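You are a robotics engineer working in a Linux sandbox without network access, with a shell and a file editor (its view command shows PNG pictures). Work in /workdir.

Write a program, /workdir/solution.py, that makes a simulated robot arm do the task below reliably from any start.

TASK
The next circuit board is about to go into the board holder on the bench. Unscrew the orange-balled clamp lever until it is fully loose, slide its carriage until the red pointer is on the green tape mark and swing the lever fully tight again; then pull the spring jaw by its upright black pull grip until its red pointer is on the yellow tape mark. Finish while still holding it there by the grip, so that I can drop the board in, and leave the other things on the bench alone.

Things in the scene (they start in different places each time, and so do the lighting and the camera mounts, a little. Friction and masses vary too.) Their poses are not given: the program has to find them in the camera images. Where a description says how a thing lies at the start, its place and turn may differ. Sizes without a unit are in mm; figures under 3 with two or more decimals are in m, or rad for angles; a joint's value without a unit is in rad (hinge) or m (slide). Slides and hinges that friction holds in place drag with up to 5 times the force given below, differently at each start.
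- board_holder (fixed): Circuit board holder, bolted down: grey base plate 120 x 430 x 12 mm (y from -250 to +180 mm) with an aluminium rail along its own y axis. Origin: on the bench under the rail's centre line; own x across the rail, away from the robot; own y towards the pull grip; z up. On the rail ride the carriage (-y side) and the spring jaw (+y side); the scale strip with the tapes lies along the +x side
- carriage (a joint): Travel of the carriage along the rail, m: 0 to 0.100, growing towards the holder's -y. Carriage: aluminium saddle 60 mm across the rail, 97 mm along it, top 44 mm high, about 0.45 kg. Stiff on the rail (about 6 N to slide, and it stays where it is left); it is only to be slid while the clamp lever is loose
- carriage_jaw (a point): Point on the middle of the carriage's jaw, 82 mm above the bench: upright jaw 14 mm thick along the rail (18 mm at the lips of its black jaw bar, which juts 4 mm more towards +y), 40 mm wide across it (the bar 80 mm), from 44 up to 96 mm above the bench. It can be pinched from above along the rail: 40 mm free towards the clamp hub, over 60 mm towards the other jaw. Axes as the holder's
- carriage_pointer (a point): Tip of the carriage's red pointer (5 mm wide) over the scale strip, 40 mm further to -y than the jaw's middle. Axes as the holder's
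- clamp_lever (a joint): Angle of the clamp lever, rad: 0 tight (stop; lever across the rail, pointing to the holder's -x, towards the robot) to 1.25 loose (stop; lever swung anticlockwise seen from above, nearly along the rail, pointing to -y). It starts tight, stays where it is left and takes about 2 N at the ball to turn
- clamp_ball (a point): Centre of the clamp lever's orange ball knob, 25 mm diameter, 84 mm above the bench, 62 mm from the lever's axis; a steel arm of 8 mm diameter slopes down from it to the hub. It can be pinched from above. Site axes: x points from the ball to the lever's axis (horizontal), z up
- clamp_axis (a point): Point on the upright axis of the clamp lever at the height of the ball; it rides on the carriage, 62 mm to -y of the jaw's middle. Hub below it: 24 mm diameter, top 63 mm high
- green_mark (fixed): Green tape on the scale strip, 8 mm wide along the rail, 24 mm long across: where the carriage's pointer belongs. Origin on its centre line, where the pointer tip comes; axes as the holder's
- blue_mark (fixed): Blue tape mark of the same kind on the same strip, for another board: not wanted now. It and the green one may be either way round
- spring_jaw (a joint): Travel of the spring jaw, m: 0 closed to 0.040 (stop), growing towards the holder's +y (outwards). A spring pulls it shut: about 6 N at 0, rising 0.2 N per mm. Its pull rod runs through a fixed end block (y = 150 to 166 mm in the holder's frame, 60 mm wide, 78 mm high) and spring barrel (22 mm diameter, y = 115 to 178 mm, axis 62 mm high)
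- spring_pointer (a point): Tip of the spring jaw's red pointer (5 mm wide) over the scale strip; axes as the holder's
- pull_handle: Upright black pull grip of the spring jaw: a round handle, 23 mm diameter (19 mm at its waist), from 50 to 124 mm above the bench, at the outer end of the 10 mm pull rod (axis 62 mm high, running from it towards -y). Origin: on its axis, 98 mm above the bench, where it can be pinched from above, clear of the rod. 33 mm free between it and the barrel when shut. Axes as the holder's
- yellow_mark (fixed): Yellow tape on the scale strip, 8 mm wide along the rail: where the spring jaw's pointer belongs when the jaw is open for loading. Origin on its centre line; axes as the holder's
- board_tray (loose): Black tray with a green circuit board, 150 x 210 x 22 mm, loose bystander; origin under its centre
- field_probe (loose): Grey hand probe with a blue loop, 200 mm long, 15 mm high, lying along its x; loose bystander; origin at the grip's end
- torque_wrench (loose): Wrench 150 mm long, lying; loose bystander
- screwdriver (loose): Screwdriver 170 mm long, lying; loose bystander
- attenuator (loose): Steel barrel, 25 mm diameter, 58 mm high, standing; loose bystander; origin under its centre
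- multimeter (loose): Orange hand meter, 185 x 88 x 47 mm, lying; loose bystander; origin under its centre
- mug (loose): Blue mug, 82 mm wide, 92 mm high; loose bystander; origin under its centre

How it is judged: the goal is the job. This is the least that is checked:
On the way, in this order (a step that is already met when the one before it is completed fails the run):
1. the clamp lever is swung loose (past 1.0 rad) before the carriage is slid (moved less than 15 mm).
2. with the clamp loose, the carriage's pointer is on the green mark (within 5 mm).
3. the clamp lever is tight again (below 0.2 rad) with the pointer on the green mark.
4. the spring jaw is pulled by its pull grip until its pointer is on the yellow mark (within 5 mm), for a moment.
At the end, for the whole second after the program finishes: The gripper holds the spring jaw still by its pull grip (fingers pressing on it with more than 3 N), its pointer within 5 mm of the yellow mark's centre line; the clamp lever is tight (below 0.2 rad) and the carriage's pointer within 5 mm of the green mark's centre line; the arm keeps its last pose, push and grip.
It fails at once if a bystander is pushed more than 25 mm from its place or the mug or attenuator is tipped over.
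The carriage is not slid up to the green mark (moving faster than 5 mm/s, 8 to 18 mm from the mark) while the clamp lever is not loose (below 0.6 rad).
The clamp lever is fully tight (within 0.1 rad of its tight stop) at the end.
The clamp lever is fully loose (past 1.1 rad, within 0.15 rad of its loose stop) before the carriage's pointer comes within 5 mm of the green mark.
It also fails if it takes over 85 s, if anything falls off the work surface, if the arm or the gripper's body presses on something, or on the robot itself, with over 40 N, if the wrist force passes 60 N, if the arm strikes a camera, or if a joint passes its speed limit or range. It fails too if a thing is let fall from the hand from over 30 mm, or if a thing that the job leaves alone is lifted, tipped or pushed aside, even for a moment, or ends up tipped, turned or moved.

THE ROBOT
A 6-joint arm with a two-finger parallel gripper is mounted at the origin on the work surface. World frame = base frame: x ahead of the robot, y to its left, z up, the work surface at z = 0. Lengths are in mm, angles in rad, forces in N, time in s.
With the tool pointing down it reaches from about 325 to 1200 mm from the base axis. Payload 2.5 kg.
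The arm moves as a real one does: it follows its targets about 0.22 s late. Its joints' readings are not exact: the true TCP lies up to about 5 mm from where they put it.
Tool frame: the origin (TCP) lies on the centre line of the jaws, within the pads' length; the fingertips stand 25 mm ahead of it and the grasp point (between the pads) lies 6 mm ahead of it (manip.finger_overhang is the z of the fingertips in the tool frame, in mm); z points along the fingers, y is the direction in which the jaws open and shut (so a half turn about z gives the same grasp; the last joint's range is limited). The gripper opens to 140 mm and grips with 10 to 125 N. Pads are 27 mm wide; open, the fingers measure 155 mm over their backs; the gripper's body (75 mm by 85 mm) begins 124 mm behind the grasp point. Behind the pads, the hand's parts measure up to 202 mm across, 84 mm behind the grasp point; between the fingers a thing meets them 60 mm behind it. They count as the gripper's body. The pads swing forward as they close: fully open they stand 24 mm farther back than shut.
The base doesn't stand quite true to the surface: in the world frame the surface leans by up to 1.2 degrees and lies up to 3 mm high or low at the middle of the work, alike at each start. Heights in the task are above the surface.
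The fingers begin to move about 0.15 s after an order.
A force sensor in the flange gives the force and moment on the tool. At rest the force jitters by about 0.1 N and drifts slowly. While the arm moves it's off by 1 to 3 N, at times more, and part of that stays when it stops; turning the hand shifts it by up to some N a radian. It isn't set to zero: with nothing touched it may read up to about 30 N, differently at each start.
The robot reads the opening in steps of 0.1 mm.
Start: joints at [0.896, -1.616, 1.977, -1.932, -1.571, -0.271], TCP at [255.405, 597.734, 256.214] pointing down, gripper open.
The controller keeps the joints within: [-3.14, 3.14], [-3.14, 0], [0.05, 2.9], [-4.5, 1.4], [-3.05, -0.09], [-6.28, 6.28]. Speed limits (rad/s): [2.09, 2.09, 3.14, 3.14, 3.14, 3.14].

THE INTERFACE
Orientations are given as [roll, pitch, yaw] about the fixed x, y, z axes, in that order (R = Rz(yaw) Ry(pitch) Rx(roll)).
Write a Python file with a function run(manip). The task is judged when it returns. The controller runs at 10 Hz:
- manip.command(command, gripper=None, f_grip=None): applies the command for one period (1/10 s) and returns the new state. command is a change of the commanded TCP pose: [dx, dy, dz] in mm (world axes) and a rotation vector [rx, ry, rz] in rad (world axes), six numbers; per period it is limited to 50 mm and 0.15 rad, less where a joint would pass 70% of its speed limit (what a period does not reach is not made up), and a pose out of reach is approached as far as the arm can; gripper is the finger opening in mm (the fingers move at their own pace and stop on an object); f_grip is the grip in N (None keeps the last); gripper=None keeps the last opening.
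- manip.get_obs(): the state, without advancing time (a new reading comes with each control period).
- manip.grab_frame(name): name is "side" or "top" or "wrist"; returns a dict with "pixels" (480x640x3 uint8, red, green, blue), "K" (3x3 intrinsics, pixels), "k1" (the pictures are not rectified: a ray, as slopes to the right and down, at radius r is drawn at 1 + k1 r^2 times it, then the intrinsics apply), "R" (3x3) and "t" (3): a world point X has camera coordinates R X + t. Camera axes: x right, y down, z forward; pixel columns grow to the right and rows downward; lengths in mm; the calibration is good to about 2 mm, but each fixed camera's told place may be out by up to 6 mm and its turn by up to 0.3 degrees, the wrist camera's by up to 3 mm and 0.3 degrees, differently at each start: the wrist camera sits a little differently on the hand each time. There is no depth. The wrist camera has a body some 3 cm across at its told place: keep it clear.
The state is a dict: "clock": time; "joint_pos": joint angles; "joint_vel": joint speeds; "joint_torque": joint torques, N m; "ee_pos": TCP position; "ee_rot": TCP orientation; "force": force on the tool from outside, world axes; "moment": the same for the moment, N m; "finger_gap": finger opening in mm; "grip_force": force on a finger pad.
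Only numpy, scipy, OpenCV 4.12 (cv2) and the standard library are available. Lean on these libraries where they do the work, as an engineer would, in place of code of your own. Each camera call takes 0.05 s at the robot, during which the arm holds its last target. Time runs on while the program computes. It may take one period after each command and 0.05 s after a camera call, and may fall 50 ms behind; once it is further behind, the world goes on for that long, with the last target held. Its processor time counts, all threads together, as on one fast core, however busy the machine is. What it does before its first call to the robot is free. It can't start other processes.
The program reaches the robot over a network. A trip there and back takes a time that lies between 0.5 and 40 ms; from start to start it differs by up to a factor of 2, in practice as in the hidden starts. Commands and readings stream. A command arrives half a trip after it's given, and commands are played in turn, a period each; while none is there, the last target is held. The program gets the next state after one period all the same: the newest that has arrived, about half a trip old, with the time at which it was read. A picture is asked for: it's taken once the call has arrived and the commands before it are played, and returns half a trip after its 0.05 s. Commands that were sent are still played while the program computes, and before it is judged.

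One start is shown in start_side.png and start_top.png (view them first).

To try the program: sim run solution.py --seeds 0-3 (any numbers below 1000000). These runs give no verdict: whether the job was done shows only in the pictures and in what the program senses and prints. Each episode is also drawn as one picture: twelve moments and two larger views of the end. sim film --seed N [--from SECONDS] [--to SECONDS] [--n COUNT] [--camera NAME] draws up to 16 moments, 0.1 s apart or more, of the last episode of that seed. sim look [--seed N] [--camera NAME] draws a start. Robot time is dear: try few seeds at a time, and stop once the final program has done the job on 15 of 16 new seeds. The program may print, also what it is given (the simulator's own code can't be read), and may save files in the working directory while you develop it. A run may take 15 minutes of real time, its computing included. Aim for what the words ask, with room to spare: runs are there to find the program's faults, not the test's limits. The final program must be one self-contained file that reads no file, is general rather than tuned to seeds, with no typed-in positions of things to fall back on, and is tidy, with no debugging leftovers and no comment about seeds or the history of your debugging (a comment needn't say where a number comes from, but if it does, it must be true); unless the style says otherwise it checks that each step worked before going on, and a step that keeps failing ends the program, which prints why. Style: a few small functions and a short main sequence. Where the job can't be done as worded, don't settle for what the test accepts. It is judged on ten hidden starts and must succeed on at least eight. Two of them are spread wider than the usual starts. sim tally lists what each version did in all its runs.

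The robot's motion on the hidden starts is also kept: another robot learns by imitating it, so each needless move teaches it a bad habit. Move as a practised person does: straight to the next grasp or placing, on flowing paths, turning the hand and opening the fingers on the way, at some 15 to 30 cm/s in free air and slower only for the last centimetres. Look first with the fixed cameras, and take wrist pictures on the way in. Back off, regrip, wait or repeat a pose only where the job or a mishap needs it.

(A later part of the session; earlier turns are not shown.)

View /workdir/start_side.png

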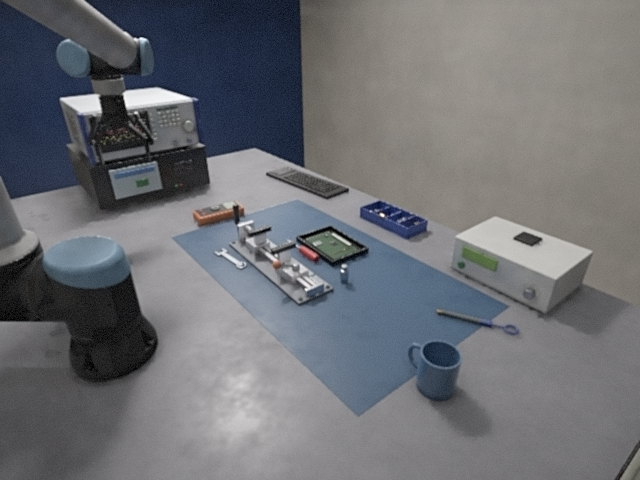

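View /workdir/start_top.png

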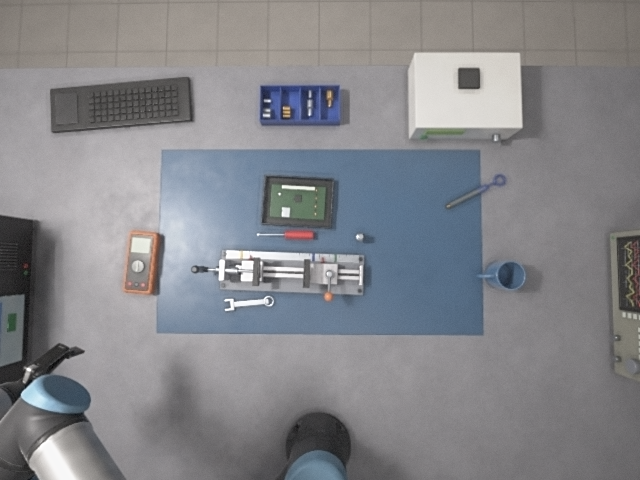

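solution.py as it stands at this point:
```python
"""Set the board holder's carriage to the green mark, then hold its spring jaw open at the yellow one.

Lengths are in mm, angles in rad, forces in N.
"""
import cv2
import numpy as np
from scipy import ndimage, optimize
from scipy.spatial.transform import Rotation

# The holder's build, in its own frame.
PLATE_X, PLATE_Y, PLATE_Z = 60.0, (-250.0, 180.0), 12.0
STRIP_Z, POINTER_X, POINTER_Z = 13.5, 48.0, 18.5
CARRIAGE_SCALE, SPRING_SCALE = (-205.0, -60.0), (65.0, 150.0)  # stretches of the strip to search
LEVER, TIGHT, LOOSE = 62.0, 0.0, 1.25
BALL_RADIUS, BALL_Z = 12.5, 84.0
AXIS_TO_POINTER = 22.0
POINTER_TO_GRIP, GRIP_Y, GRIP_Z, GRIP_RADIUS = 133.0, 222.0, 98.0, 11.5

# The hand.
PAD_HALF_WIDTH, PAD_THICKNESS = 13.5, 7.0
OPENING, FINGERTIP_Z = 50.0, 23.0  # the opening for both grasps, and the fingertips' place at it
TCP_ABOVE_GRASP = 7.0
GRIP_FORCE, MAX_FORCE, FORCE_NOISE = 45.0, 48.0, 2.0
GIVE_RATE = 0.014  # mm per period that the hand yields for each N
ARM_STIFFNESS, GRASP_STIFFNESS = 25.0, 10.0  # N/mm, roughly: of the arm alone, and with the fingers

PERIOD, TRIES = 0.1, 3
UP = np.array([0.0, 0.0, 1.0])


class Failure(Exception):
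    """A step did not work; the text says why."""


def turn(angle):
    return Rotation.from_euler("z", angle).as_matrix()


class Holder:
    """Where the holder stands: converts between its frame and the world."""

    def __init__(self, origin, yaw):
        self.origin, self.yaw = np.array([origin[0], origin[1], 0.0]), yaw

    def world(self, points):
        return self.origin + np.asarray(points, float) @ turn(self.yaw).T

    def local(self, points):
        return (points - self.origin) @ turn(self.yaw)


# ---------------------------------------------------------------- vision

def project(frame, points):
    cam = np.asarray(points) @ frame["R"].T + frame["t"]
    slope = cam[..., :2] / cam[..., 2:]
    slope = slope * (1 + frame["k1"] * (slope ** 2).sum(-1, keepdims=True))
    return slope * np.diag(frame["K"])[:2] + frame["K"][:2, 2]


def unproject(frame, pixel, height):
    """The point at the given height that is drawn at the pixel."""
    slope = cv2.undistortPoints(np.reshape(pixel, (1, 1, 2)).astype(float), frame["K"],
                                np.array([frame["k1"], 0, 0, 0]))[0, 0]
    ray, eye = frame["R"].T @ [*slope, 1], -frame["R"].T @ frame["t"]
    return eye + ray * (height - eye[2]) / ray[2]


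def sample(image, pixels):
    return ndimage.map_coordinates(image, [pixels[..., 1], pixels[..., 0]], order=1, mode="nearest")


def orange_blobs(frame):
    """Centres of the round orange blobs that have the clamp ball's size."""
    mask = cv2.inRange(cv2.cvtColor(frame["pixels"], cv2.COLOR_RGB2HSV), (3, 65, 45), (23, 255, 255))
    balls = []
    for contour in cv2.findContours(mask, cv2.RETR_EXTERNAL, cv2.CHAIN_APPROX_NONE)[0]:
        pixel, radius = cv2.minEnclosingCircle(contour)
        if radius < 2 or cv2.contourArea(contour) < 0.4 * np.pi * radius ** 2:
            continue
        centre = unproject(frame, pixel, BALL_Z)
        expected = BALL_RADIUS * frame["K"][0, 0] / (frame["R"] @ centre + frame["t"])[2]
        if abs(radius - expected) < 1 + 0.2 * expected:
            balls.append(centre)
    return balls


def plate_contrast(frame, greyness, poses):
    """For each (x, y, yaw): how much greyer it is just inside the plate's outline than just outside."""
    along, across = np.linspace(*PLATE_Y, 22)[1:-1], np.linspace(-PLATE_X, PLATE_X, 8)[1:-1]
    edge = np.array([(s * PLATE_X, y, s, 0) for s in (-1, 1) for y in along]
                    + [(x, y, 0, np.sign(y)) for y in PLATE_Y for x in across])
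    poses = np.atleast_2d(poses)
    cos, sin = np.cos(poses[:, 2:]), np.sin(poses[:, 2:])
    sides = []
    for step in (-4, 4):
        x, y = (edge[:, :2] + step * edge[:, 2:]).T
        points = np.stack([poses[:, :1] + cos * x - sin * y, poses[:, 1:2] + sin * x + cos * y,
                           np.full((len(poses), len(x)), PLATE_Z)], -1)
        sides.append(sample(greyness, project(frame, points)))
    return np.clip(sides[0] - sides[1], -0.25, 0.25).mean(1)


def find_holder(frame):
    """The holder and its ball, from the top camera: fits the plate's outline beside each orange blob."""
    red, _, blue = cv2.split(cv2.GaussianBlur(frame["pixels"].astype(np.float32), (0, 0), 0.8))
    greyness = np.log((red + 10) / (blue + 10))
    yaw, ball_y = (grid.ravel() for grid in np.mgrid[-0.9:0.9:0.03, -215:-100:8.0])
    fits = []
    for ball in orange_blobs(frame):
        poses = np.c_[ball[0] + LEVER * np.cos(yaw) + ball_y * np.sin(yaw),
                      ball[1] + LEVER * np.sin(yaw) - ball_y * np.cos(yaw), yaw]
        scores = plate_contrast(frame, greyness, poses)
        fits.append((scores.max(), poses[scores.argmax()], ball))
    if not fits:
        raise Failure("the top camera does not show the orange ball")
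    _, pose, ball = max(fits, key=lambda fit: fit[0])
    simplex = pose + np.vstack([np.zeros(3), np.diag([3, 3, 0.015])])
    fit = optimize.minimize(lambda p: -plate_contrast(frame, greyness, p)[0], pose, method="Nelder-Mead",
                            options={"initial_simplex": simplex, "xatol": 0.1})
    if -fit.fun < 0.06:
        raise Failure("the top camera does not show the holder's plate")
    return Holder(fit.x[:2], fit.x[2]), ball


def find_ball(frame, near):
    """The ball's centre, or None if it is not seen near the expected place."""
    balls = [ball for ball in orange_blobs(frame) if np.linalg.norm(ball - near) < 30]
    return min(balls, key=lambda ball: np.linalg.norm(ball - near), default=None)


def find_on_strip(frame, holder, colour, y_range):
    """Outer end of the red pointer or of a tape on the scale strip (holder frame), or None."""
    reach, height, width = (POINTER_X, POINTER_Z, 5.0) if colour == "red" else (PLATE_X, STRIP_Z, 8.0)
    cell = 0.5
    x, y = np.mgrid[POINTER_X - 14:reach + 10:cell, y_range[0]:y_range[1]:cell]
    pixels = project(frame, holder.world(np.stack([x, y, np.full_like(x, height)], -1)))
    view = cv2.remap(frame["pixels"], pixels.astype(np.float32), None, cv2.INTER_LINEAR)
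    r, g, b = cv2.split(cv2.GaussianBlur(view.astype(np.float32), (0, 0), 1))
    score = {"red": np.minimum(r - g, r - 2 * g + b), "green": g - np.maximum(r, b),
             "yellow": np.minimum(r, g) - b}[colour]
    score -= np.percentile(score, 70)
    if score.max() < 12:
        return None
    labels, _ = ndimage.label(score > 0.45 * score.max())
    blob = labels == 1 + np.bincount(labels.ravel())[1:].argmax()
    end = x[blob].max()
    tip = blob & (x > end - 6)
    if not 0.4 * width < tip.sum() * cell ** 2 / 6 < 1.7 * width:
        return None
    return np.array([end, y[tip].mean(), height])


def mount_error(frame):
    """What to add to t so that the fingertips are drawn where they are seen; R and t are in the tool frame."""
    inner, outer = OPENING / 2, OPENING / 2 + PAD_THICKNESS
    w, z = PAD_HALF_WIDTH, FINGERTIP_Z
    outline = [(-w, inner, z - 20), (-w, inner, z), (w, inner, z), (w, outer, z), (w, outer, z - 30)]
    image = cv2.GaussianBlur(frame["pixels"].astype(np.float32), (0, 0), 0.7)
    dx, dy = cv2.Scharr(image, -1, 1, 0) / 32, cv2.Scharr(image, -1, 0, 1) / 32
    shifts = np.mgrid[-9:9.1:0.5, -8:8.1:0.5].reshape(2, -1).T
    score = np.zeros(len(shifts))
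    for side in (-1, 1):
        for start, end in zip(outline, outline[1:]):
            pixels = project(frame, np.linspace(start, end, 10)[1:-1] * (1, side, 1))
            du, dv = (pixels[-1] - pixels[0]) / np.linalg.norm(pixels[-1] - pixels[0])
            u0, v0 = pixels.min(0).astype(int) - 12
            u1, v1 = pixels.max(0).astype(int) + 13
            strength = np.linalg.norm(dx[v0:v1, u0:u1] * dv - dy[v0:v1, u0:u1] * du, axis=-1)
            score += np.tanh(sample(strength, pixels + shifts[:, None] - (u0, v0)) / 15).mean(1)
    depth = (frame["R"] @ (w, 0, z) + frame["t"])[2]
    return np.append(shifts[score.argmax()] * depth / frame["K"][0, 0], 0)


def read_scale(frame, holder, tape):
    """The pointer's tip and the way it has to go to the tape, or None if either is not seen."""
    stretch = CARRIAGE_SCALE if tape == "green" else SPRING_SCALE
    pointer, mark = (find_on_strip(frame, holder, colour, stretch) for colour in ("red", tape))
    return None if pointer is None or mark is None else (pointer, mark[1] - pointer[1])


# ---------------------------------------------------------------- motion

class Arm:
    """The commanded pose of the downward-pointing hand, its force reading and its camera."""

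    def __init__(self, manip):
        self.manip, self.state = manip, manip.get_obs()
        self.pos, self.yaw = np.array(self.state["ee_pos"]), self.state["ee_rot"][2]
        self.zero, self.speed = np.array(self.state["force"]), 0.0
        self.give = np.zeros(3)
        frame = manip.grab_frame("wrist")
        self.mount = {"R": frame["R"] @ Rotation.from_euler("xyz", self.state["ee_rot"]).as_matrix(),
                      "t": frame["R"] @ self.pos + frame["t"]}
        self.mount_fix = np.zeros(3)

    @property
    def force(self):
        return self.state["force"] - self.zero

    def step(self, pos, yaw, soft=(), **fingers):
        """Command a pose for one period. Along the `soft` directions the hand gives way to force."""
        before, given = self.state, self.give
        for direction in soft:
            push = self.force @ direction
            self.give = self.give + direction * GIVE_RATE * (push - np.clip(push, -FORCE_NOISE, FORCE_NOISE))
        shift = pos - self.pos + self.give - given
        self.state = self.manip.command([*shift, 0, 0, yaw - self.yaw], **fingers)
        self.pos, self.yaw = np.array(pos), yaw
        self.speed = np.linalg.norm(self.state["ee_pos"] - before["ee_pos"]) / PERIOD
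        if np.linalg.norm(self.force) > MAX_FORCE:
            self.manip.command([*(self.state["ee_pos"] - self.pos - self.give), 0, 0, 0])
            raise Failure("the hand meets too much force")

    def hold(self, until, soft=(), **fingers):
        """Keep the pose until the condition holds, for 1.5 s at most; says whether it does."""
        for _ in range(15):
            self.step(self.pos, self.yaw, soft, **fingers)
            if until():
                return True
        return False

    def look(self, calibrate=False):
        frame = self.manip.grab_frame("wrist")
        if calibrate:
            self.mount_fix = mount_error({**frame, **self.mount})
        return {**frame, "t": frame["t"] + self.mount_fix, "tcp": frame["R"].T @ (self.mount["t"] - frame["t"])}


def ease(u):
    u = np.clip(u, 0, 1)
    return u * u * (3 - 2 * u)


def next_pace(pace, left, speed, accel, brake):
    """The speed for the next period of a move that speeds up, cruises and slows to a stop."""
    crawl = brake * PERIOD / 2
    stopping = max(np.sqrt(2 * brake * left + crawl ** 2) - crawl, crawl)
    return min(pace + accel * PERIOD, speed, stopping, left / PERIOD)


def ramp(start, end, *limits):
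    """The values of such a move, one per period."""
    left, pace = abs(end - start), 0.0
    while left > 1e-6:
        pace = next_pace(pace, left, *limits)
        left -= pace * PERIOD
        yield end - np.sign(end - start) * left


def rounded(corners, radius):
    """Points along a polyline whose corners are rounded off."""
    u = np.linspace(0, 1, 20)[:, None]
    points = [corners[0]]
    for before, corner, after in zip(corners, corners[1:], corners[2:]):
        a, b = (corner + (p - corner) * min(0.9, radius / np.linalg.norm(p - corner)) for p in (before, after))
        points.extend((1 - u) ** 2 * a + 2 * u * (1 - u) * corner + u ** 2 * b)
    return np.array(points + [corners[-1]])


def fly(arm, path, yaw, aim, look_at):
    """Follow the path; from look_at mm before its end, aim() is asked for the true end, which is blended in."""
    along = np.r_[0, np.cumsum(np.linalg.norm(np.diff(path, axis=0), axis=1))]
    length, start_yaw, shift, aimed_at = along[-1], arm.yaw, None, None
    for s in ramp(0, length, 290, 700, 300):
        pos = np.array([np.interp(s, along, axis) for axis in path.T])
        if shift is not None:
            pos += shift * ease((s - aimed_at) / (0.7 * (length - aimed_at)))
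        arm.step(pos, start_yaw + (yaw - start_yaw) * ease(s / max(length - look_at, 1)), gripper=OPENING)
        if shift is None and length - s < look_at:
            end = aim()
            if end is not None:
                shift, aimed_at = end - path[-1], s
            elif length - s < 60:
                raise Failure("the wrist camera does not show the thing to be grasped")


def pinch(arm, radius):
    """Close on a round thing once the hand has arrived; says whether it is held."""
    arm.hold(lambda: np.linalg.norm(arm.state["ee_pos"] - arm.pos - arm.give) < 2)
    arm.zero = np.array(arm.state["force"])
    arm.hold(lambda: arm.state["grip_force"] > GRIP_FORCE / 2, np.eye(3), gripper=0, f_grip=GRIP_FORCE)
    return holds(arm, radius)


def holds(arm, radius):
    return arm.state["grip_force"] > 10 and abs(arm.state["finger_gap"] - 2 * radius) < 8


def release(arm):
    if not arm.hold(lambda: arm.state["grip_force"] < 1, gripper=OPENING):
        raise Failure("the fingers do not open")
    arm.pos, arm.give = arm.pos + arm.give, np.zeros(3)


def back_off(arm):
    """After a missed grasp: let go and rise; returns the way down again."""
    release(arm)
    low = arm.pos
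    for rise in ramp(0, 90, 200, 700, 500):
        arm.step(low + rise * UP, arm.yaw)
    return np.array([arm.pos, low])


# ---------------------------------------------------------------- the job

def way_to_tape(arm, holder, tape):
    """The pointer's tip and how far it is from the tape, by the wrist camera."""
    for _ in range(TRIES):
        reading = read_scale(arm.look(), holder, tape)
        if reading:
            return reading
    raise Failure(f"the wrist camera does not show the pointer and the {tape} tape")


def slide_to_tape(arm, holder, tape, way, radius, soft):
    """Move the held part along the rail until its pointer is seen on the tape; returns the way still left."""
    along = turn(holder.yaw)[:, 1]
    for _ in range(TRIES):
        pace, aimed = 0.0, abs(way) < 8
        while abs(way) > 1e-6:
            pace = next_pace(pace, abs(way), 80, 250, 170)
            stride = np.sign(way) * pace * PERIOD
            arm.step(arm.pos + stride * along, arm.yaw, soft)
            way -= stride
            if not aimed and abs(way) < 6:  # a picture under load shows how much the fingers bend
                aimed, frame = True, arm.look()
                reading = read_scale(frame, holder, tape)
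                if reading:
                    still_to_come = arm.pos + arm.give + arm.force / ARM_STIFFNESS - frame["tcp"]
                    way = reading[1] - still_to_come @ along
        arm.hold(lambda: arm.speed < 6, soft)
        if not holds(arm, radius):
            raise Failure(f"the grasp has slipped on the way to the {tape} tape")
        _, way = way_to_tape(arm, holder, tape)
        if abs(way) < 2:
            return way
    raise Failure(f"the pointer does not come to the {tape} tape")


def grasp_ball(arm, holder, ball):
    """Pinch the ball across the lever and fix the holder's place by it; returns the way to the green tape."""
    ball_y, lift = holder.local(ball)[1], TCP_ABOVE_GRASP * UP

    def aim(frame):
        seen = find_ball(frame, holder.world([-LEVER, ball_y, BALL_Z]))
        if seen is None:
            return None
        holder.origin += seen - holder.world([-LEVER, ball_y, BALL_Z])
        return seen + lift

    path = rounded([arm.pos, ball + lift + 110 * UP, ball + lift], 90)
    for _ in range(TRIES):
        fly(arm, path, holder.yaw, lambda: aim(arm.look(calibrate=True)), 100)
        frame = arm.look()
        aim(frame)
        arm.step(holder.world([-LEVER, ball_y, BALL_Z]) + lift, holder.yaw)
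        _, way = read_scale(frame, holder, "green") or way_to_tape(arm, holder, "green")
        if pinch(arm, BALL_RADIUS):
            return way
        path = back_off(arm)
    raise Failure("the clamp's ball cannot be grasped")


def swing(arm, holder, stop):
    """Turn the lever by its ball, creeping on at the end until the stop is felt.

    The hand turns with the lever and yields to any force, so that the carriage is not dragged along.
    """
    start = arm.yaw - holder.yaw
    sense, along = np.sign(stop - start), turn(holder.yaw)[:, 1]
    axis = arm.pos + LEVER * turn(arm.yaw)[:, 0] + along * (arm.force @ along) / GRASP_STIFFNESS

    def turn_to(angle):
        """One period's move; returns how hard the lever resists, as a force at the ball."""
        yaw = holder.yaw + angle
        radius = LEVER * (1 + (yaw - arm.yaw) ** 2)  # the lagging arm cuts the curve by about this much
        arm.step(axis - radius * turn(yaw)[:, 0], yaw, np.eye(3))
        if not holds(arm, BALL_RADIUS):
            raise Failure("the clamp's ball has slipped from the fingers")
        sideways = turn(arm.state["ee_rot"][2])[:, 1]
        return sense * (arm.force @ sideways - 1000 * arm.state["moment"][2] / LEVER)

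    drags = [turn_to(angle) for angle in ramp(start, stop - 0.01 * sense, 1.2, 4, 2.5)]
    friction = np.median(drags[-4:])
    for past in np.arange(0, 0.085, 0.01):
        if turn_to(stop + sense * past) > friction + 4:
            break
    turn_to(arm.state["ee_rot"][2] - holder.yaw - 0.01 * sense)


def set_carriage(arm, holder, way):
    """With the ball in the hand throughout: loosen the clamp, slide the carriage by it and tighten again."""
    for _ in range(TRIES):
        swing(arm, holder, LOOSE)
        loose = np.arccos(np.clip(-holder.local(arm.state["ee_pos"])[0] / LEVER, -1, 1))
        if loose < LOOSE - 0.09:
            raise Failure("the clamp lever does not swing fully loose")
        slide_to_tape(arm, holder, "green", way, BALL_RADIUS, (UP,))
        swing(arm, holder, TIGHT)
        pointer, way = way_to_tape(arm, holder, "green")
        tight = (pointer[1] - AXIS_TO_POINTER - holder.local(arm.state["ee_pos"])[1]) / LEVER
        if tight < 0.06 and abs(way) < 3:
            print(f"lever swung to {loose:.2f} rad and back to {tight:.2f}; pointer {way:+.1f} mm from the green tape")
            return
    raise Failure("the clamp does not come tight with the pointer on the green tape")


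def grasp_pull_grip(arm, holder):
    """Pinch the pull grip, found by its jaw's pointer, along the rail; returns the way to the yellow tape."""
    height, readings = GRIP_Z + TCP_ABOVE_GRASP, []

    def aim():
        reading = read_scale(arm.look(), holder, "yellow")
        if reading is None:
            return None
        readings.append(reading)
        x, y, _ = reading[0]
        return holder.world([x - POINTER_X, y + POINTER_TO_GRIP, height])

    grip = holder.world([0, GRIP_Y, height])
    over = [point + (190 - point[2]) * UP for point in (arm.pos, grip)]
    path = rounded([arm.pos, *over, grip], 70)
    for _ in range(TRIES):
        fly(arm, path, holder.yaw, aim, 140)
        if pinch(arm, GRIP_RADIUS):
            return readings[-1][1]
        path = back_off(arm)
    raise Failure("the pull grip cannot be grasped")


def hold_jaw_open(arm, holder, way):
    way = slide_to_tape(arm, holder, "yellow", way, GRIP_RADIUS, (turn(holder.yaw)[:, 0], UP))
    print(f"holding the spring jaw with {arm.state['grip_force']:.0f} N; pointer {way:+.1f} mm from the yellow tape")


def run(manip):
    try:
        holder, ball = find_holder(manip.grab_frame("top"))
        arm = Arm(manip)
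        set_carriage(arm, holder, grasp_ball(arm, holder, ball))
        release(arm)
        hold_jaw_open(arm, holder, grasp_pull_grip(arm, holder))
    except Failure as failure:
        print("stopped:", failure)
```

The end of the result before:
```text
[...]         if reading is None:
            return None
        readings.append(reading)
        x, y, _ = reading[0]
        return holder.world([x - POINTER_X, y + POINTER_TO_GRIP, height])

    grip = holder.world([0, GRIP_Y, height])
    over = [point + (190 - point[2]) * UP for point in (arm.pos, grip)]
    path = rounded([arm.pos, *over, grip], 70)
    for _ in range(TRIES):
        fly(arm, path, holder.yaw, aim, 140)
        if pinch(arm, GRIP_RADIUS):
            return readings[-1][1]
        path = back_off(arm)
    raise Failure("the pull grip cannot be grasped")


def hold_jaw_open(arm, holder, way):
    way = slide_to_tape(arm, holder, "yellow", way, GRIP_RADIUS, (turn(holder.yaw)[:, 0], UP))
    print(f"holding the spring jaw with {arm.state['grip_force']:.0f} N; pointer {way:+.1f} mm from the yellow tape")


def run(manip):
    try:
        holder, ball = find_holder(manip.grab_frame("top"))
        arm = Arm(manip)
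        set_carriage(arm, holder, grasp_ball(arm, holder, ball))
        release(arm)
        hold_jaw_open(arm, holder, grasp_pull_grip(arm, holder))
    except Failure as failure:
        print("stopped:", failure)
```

```bash
cd /workdir; cat > t4.py <<'E'
import pickle,glob,re
src=open('solution.py').read().replace("    if score.max() < 12:","    LAST[:]=[view,score]\n    if score.max() < 12:")
LAST=[0]; exec(src)
V=[]
for p in sorted(glob.glob('d/r_*')):
    log,fr=pickle.load(open(p,'rb')); h,b=find_holder(fr[0][2]); bb=find_ball(fr[3][2],b); h.origin+=bb-b
    row=[]
    for f in fr[3:7]:
        r=find_on_strip(f[2],h,'green',CARRIAGE_SCALE); v,s=LAST; i=np.unravel_index(s.argmax(),s.shape)
        print(p,f[1],r,round(float(s.max())),v[i],np.median(v[20:45],axis=(0,1)))
        row.append(np.vstack([v,np.repeat(np.clip(128+s*5,0,255).astype('u1')[...,None],3,2)]))
    V.append(np.hstack(row))
cv2.imwrite('m.png',cv2.resize(np.vstack(V)[...,::-1],None,fx=1.5,fy=1.5))
E
python3 t4.py
```

View /workdir/m.png

```text
d/r_167.pkl 34 [ 58.         -88.41397849  13.5       ] 15 [107 130 116] [182. 182. 180.]
d/r_167.pkl 65 [ 60.         -88.55384615  13.5       ] 15 [111 134 120] [184. 184. 183.]
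d/r_167.pkl 72 [ 60.5     -89.03125  13.5    ] 14 [109 130 117] [188. 188. 186.]
d/r_167.pkl 92 [ 59.         -87.48941799  13.5       ] 15 [110 133 118] [195. 194. 193.]
d/r_250.pkl 32 [  60.         -173.72972973   13.5       ] 18 [144 172 152] [183. 184. 184.]
d/r_250.pkl 71 [  57.         -176.55107527   13.5       ] 15 [134 156 140] [172. 172. 170.]
d/r_250.pkl 94 [  59.5        -173.18181818   13.5       ] 14 [122 144 128] [187. 188. 187.]
d/r_250.pkl 112 [  63.5        -175.27225131   13.5       ] 14 [109 132 117] [169. 170. 173.]
d/r_2590.pkl 36 [  59.     -158.2925   13.5   ] 17 [117 145 125] [180. 182. 178.]
d/r_2590.pkl 64 [  57.         -158.22885572   13.5       ] 17 [123 152 132] [185. 187. 182.]
d/r_2590.pkl 69 [  56.5 -158.    13.5] 17 [120 149 129] [185. 187. 182.]
d/r_2590.pkl 89 [  59.         -157.97715736   13.5       ] 17 [116 145 125] [185. 187. 181.]
d/r_3687.pkl 39 [ 59.   -91.25  13.5 ] 16 [127 149 134] [193. 192. 193.]
d/r_3687.pkl 69 [ 59.         -91.91292135  13.5       ] 16 [132 153 138] [208. 206. 207.]
d/r_3687.pkl 74 [ 59.5        -92.02095808  13.5       ] 15 [133 153 139] [214. 213. 214.]
d/r_3687.pkl 95 [ 59.5        -91.20111732  13.5       ] 14 [126 146 132] [206. 204. 206.]
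d/r_4346.pkl 39 [  58.5        -157.77808989   13.5       ] 20 [126 154 134] [186. 188. 189.]
d/r_4346.pkl 68 [  56.         -161.24157303   13.5       ] 18 [117 142 124] [185. 187. 189.]
d/r_4346.pkl 73 [  55.5        -161.26486486   13.5       ] 18 [118 142 124] [182. 184. 185.]
d/r_4346.pkl 93 [  58.         -157.68181818   13.5       ] 19 [120 146 127] [194. 196. 196.]
d/r_581.pkl 36 [ 61.         -94.94019139  13.5       ] 13 [131 154 137] [180.  183.  177.5]
d/r_581.pkl 66 [ 61.5 -93.5  13.5] 17 [137 166 145] [199. 202. 196.]
d/r_581.pkl 72 [ 62.         -93.63636364  13.5       ] 17 [134 164 143] [200. 204. 198.]
d/r_581.pkl 93 [ 61.5        -95.15228426  13.5       ] 15 [119 146 127] [184. 187. 181.]
```

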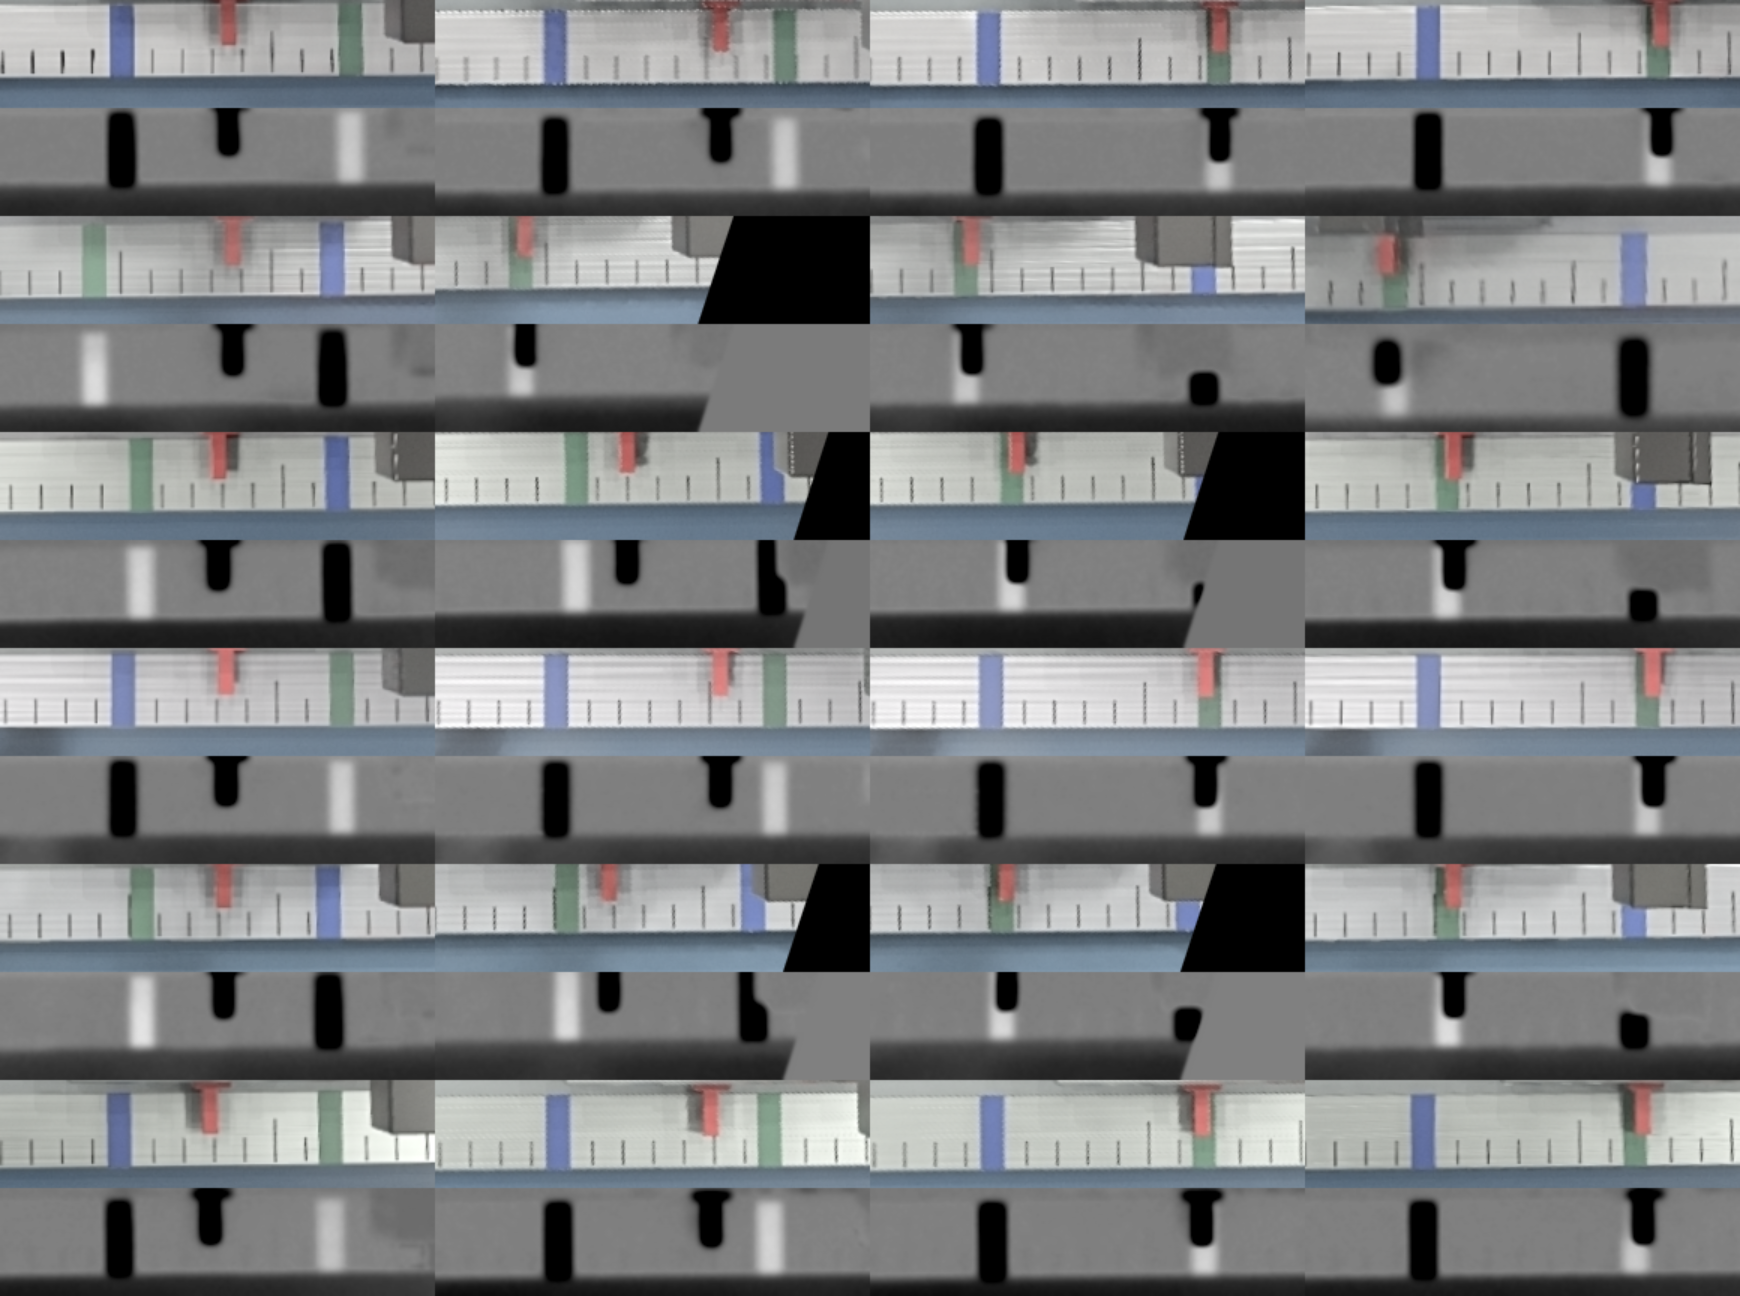

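```bash
cd /workdir; python3 - <<'E'
s=open('solution.py').read()
def rep(a,b):
    global s
    assert s.count(a)==1,a
    s=s.replace(a,b)
rep("score.max() < 12","score.max() < 5")
rep("        self.give = np.zeros(3)\n","        self.give = np.zeros(3)  # how far the hand has yielded from self.pos\n")
rep('''        frame = manip.grab_frame("wrist")
        self.mount = {''','''        frame = manip.grab_frame("wrist")  # taken at rest, it gives the camera's pose in the tool frame
        self.mount = {''')
rep('''    def look(self, calibrate=False):
''','''    def look(self, calibrate=False):
        """A wrist picture, with the camera's place corrected by the fingertips and the TCP at that moment."""
''')
open('solution.py','w').write(s)
E
sim run solution.py --seeds 100-107
```

```text
seed 100: ran (15.32 s)
  peaks (forces smoothed over 0.04 s; joint_speed as a share of its limit): {'wrist_N': 16.14, 'joint_speed': 0.4}
  printed:
    lever swung to 1.25 rad and back to 0.02; pointer -1.9 mm from the green tape
    holding the spring jaw with 46 N; pointer +0.1 mm from the yellow tape
seed 101: ran (15.52 s)
  peaks (forces smoothed over 0.04 s; joint_speed as a share of its limit): {'wrist_N': 17.11, 'joint_speed': 0.39}
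  printed:
    lever swung to 1.26 rad and back to 0.01; pointer +0.3 mm from the green tape
    holding the spring jaw with 47 N; pointer +0.8 mm from the yellow tape
seed 102: ran (15.72 s)
  peaks (forces smoothed over 0.04 s; joint_speed as a share of its limit): {'wrist_N': 16.31, 'joint_speed': 0.39}
  printed:
    lever swung to 1.24 rad and back to 0.01; pointer -1.3 mm from the green tape
    holding the spring jaw with 47 N; pointer +1.0 mm from the yellow tape
seed 103: ran (14.62 s)
  peaks (forces smoothed over 0.04 s; joint_speed as a share of its limit): {'wrist_N': 18.84, 'joint_speed': 0.4}
  printed:
    lever swung to 1.26 rad and back to -0.00; pointer +0.5 mm from the green tape
    holding the spring jaw with 47 N; pointer +1.0 mm from the yellow tape
seed 104: ran (14.92 s)
  peaks (forces smoothed over 0.04 s; joint_speed as a share of its limit): {'wrist_N': 18.92, 'joint_speed': 0.4}
  printed:
    lever swung to 1.25 rad and back to 0.01; pointer +0.4 mm from the green tape
    holding the spring jaw with 47 N; pointer +0.7 mm from the yellow tape
seed 105: ran (14.82 s)
  peaks (forces smoothed over 0.04 s; joint_speed as a share of its limit): {'wrist_N': 15.52, 'joint_speed': 0.4}
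  printed:
    lever swung to 1.25 rad and back to 0.03; pointer -0.6 mm from the green tape
    holding the spring jaw with 47 N; pointer +0.6 mm from the yellow tape
seed 106: ran (15.13 s)
  peaks (forces smoothed over 0.04 s; joint_speed as a share of its limit): {'wrist_N': 13.86, 'joint_speed': 0.39}
  printed:
    lever swung to 1.27 rad and back to 0.02; pointer +0.5 mm from the green tape
    holding the spring jaw with 47 N; pointer +0.8 mm from the yellow tape
seed 107: ran (15.43 s)
  peaks (forces smoothed over 0.04 s; joint_speed as a share of its limit): {'wrist_N': 19.51, 'joint_speed': 0.39}
  printed:
    lever swung to 1.26 rad and back to 0.02; pointer -1.1 mm from the green tape
    holding the spring jaw with 46 N; pointer +1.0 mm from the yellow tape
seed 100 drawn, picture: /workdir/pics/film_23_100.png
seed 101 drawn, picture: /workdir/pics/film_23_101.png
seed 102 drawn, picture: /workdir/pics/film_23_102.png
seed 103 drawn, picture: /workdir/pics/film_23_103.png
seed 104 drawn, picture: /workdir/pics/film_23_104.png
seed 105 drawn, picture: /workdir/pics/film_23_105.png
seed 106 drawn, picture: /workdir/pics/film_23_106.png
seed 107 drawn, picture: /workdir/pics/film_23_107.png
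8 run
```

```bash
cd /workdir; sim run solution.py --seeds 108-115 | grep -v drawn; sim tally; python3 -c "
import cv2,glob,numpy as np
P=[glob.glob(f'pics/film_*_{s}.png')[0] for s in range(100,116)]
I=[cv2.imread(p) for p in P]
W=[i[675+100:675+330,180:600] for i in I]; T=[cv2.resize(i[675+150:675+365,700:1090],(420,230)) for i in I]
cv2.imwrite('m.png',np.vstack([np.hstack([np.vstack([W[k],T[k]]) for k in range(r,r+4)]) for r in range(0,16,4)]))
"
```

View /workdir/m.png

```text
seed 108: ran (15.42 s)
  peaks (forces smoothed over 0.04 s; joint_speed as a share of its limit): {'wrist_N': 20.41, 'joint_speed': 0.4}
  printed:
    lever swung to 1.24 rad and back to 0.00; pointer -1.6 mm from the green tape
    holding the spring jaw with 47 N; pointer +1.2 mm from the yellow tape
seed 109: ran (15.12 s)
  peaks (forces smoothed over 0.04 s; joint_speed as a share of its limit): {'wrist_N': 14.19, 'joint_speed': 0.4}
  printed:
    lever swung to 1.26 rad and back to 0.01; pointer +0.4 mm from the green tape
    holding the spring jaw with 47 N; pointer +0.6 mm from the yellow tape
seed 110: ran (14.82 s)
  peaks (forces smoothed over 0.04 s; joint_speed as a share of its limit): {'wrist_N': 21.85, 'joint_speed': 0.4}
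  printed:
    lever swung to 1.25 rad and back to 0.01; pointer -0.5 mm from the green tape
    holding the spring jaw with 47 N; pointer +0.7 mm from the yellow tape
seed 111: ran (15.42 s)
  peaks (forces smoothed over 0.04 s; joint_speed as a share of its limit): {'wrist_N': 17.1, 'joint_speed': 0.39}
  printed:
    lever swung to 1.27 rad and back to 0.03; pointer +0.4 mm from the green tape
    holding the spring jaw with 47 N; pointer +0.6 mm from the yellow tape
seed 112: ran (14.92 s)
  peaks (forces smoothed over 0.04 s; joint_speed as a share of its limit): {'wrist_N': 18.68, 'joint_speed': 0.41}
  printed:
    lever swung to 1.24 rad and back to 0.02; pointer -0.8 mm from the green tape
    holding the spring jaw with 46 N; pointer +0.1 mm from the yellow tape
seed 113: ran (15.03 s)
  peaks (forces smoothed over 0.04 s; joint_speed as a share of its limit): {'wrist_N': 16.11, 'joint_speed': 0.39}
  printed:
    lever swung to 1.27 rad and back to 0.01; pointer -0.4 mm from the green tape
    holding the spring jaw with 47 N; pointer +0.8 mm from the yellow tape
seed 114: ran (14.82 s)
  peaks (forces smoothed over 0.04 s; joint_speed as a share of its limit): {'wrist_N': 20.7, 'joint_speed': 0.4}
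  printed:
    lever swung to 1.25 rad and back to 0.01; pointer +0.4 mm from the green tape
    holding the spring jaw with 47 N; pointer +1.0 mm from the yellow tape
seed 115: ran (15.32 s)
  peaks (forces smoothed over 0.04 s; joint_speed as a share of its limit): {'wrist_N': 19.78, 'joint_speed': 0.39}
  printed:
    lever swung to 1.25 rad and back to 0.01; pointer -0.2 mm from the green tape
    holding the spring jaw with 46 N; pointer +1.0 mm from the yellow tape
8 run
version 1, p0.py: 3 runs, on seeds 1-3; peak wrist force 0 N, highest fall 0 mm, largest shift of a thing to be left alone 0 mm
version 2, p1.py: 2 runs, on seeds 1-2; peak wrist force 1 N, highest fall 0 mm, largest shift of a thing to be left alone 0 mm
version 3, p2.py: 1 runs, on seeds 1; peak wrist force 59 N, highest fall 0 mm, largest shift of a thing to be left alone 0 mm
version 4, p2.py: 1 runs, on seeds 1; peak wrist force 21 N, highest fall 0 mm, largest shift of a thing to be left alone 0 mm
version 5, p2.py: 5 runs, on seeds 10-14; peak wrist force 29 N, highest fall 0 mm, largest shift of a thing to be left alone 0 mm
version 6, p2.py: 2 runs, on seeds 10-11; peak wrist force 22 N, highest fall 0 mm, largest shift of a thing to be left alone 0 mm
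version 7, p3.py: 1 runs, on seeds 2; peak wrist force 20 N, highest fall 0 mm, largest shift of a thing to be left alone 0 mm
version 8, solution.py as it stands: 16 runs, on seeds 100-115; peak wrist force 22 N, highest fall 0 mm, largest shift of a thing to be left alone 0 mm
```

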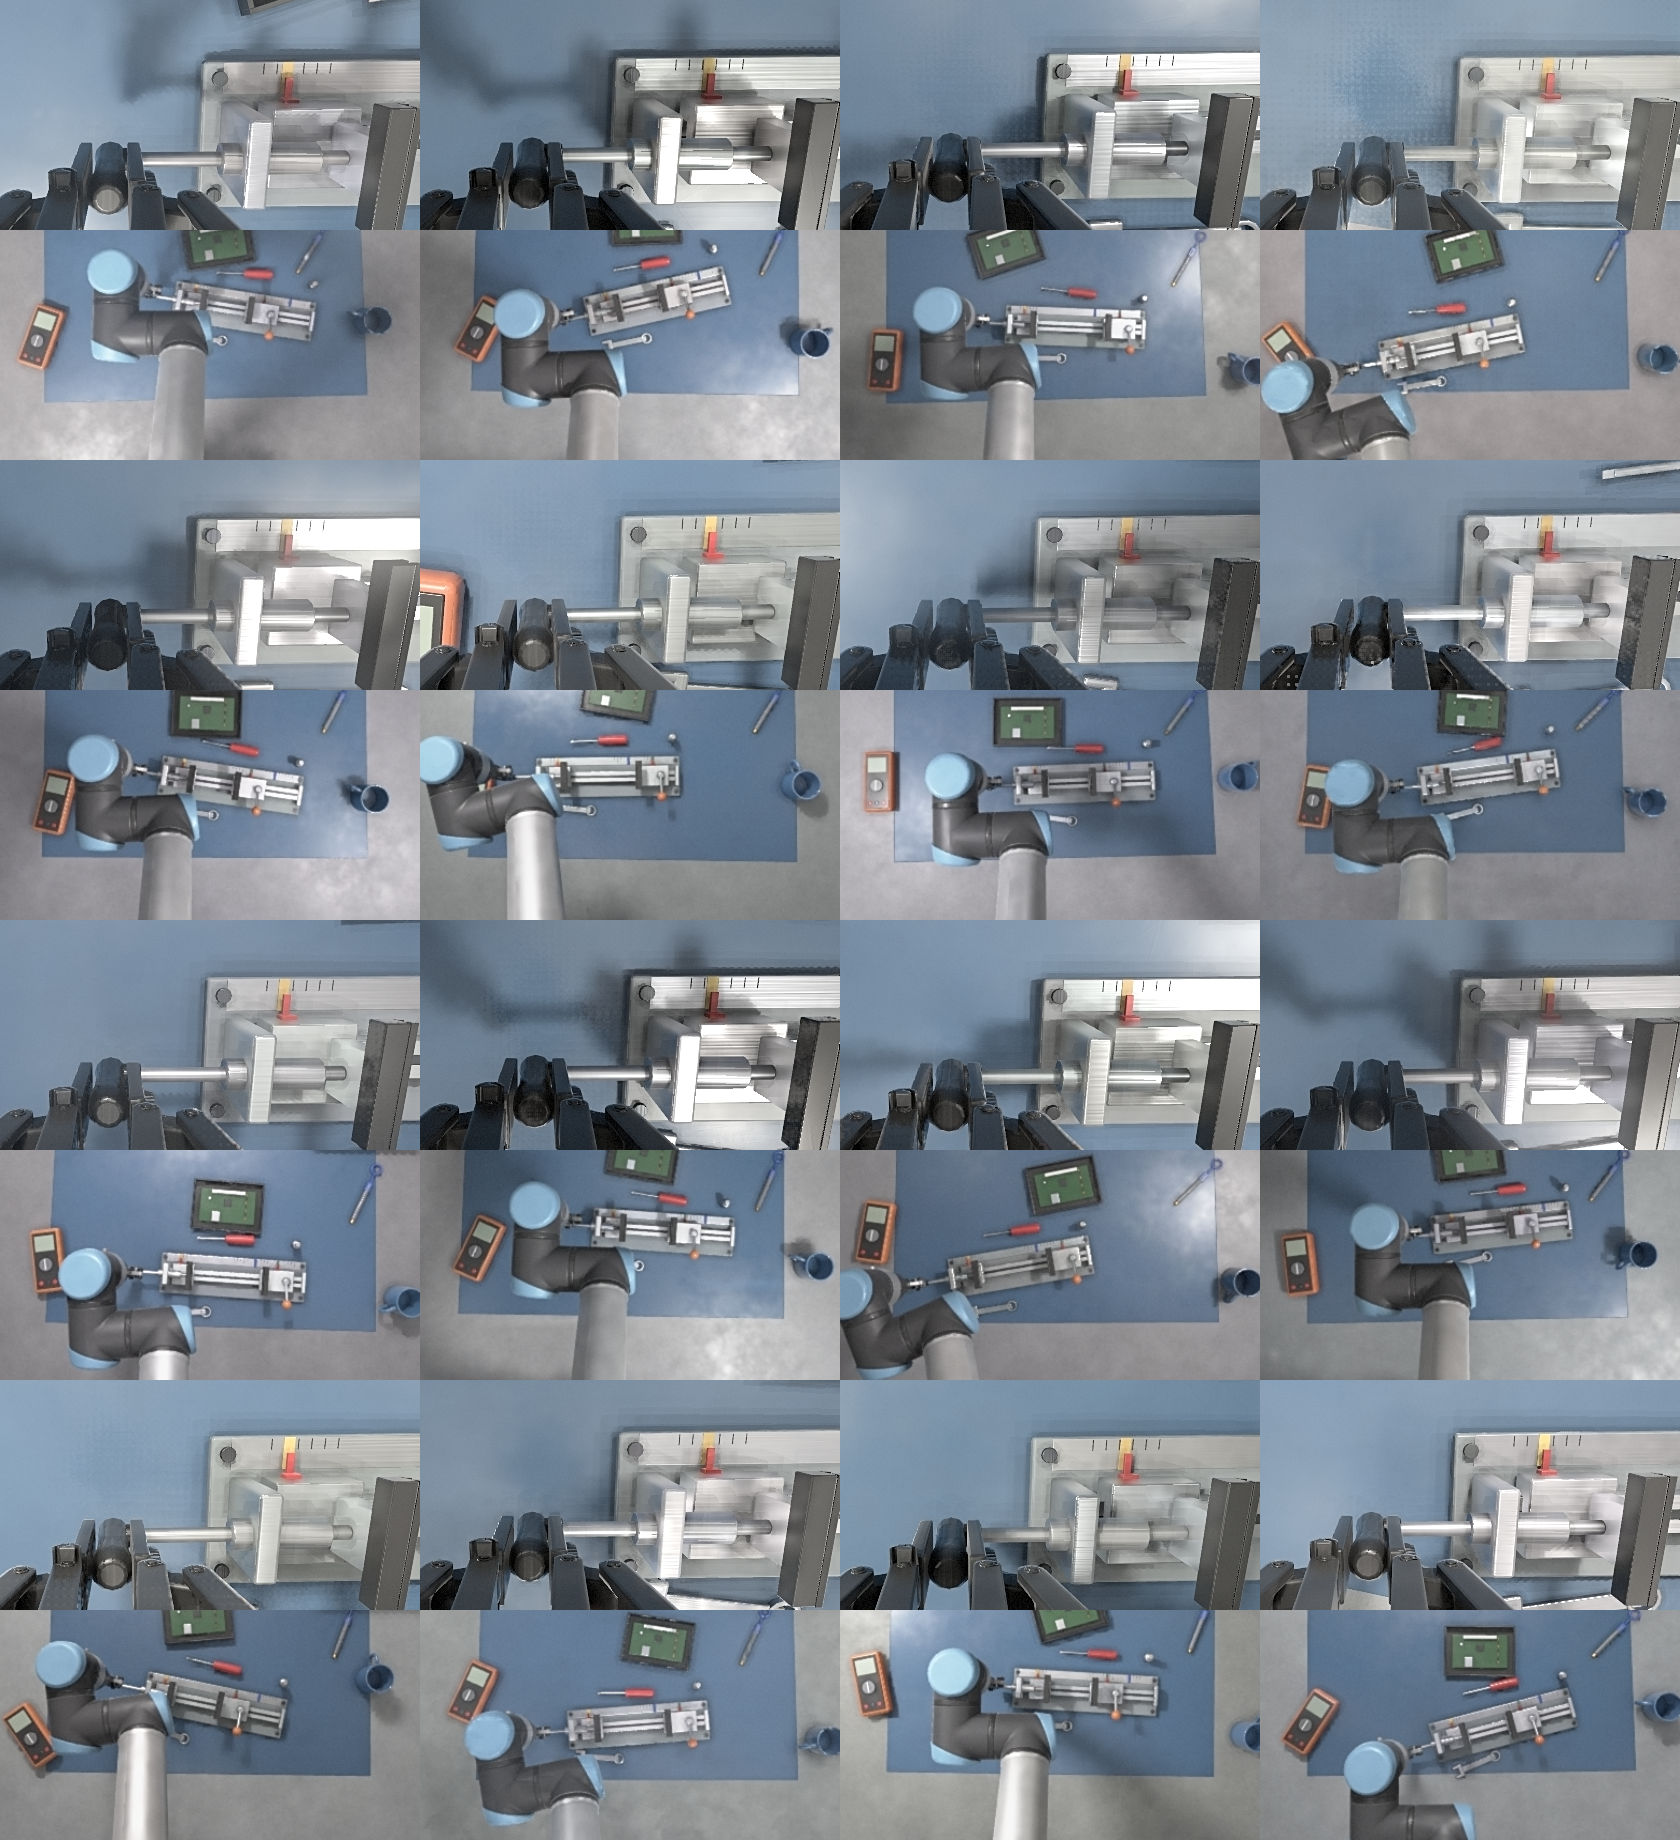

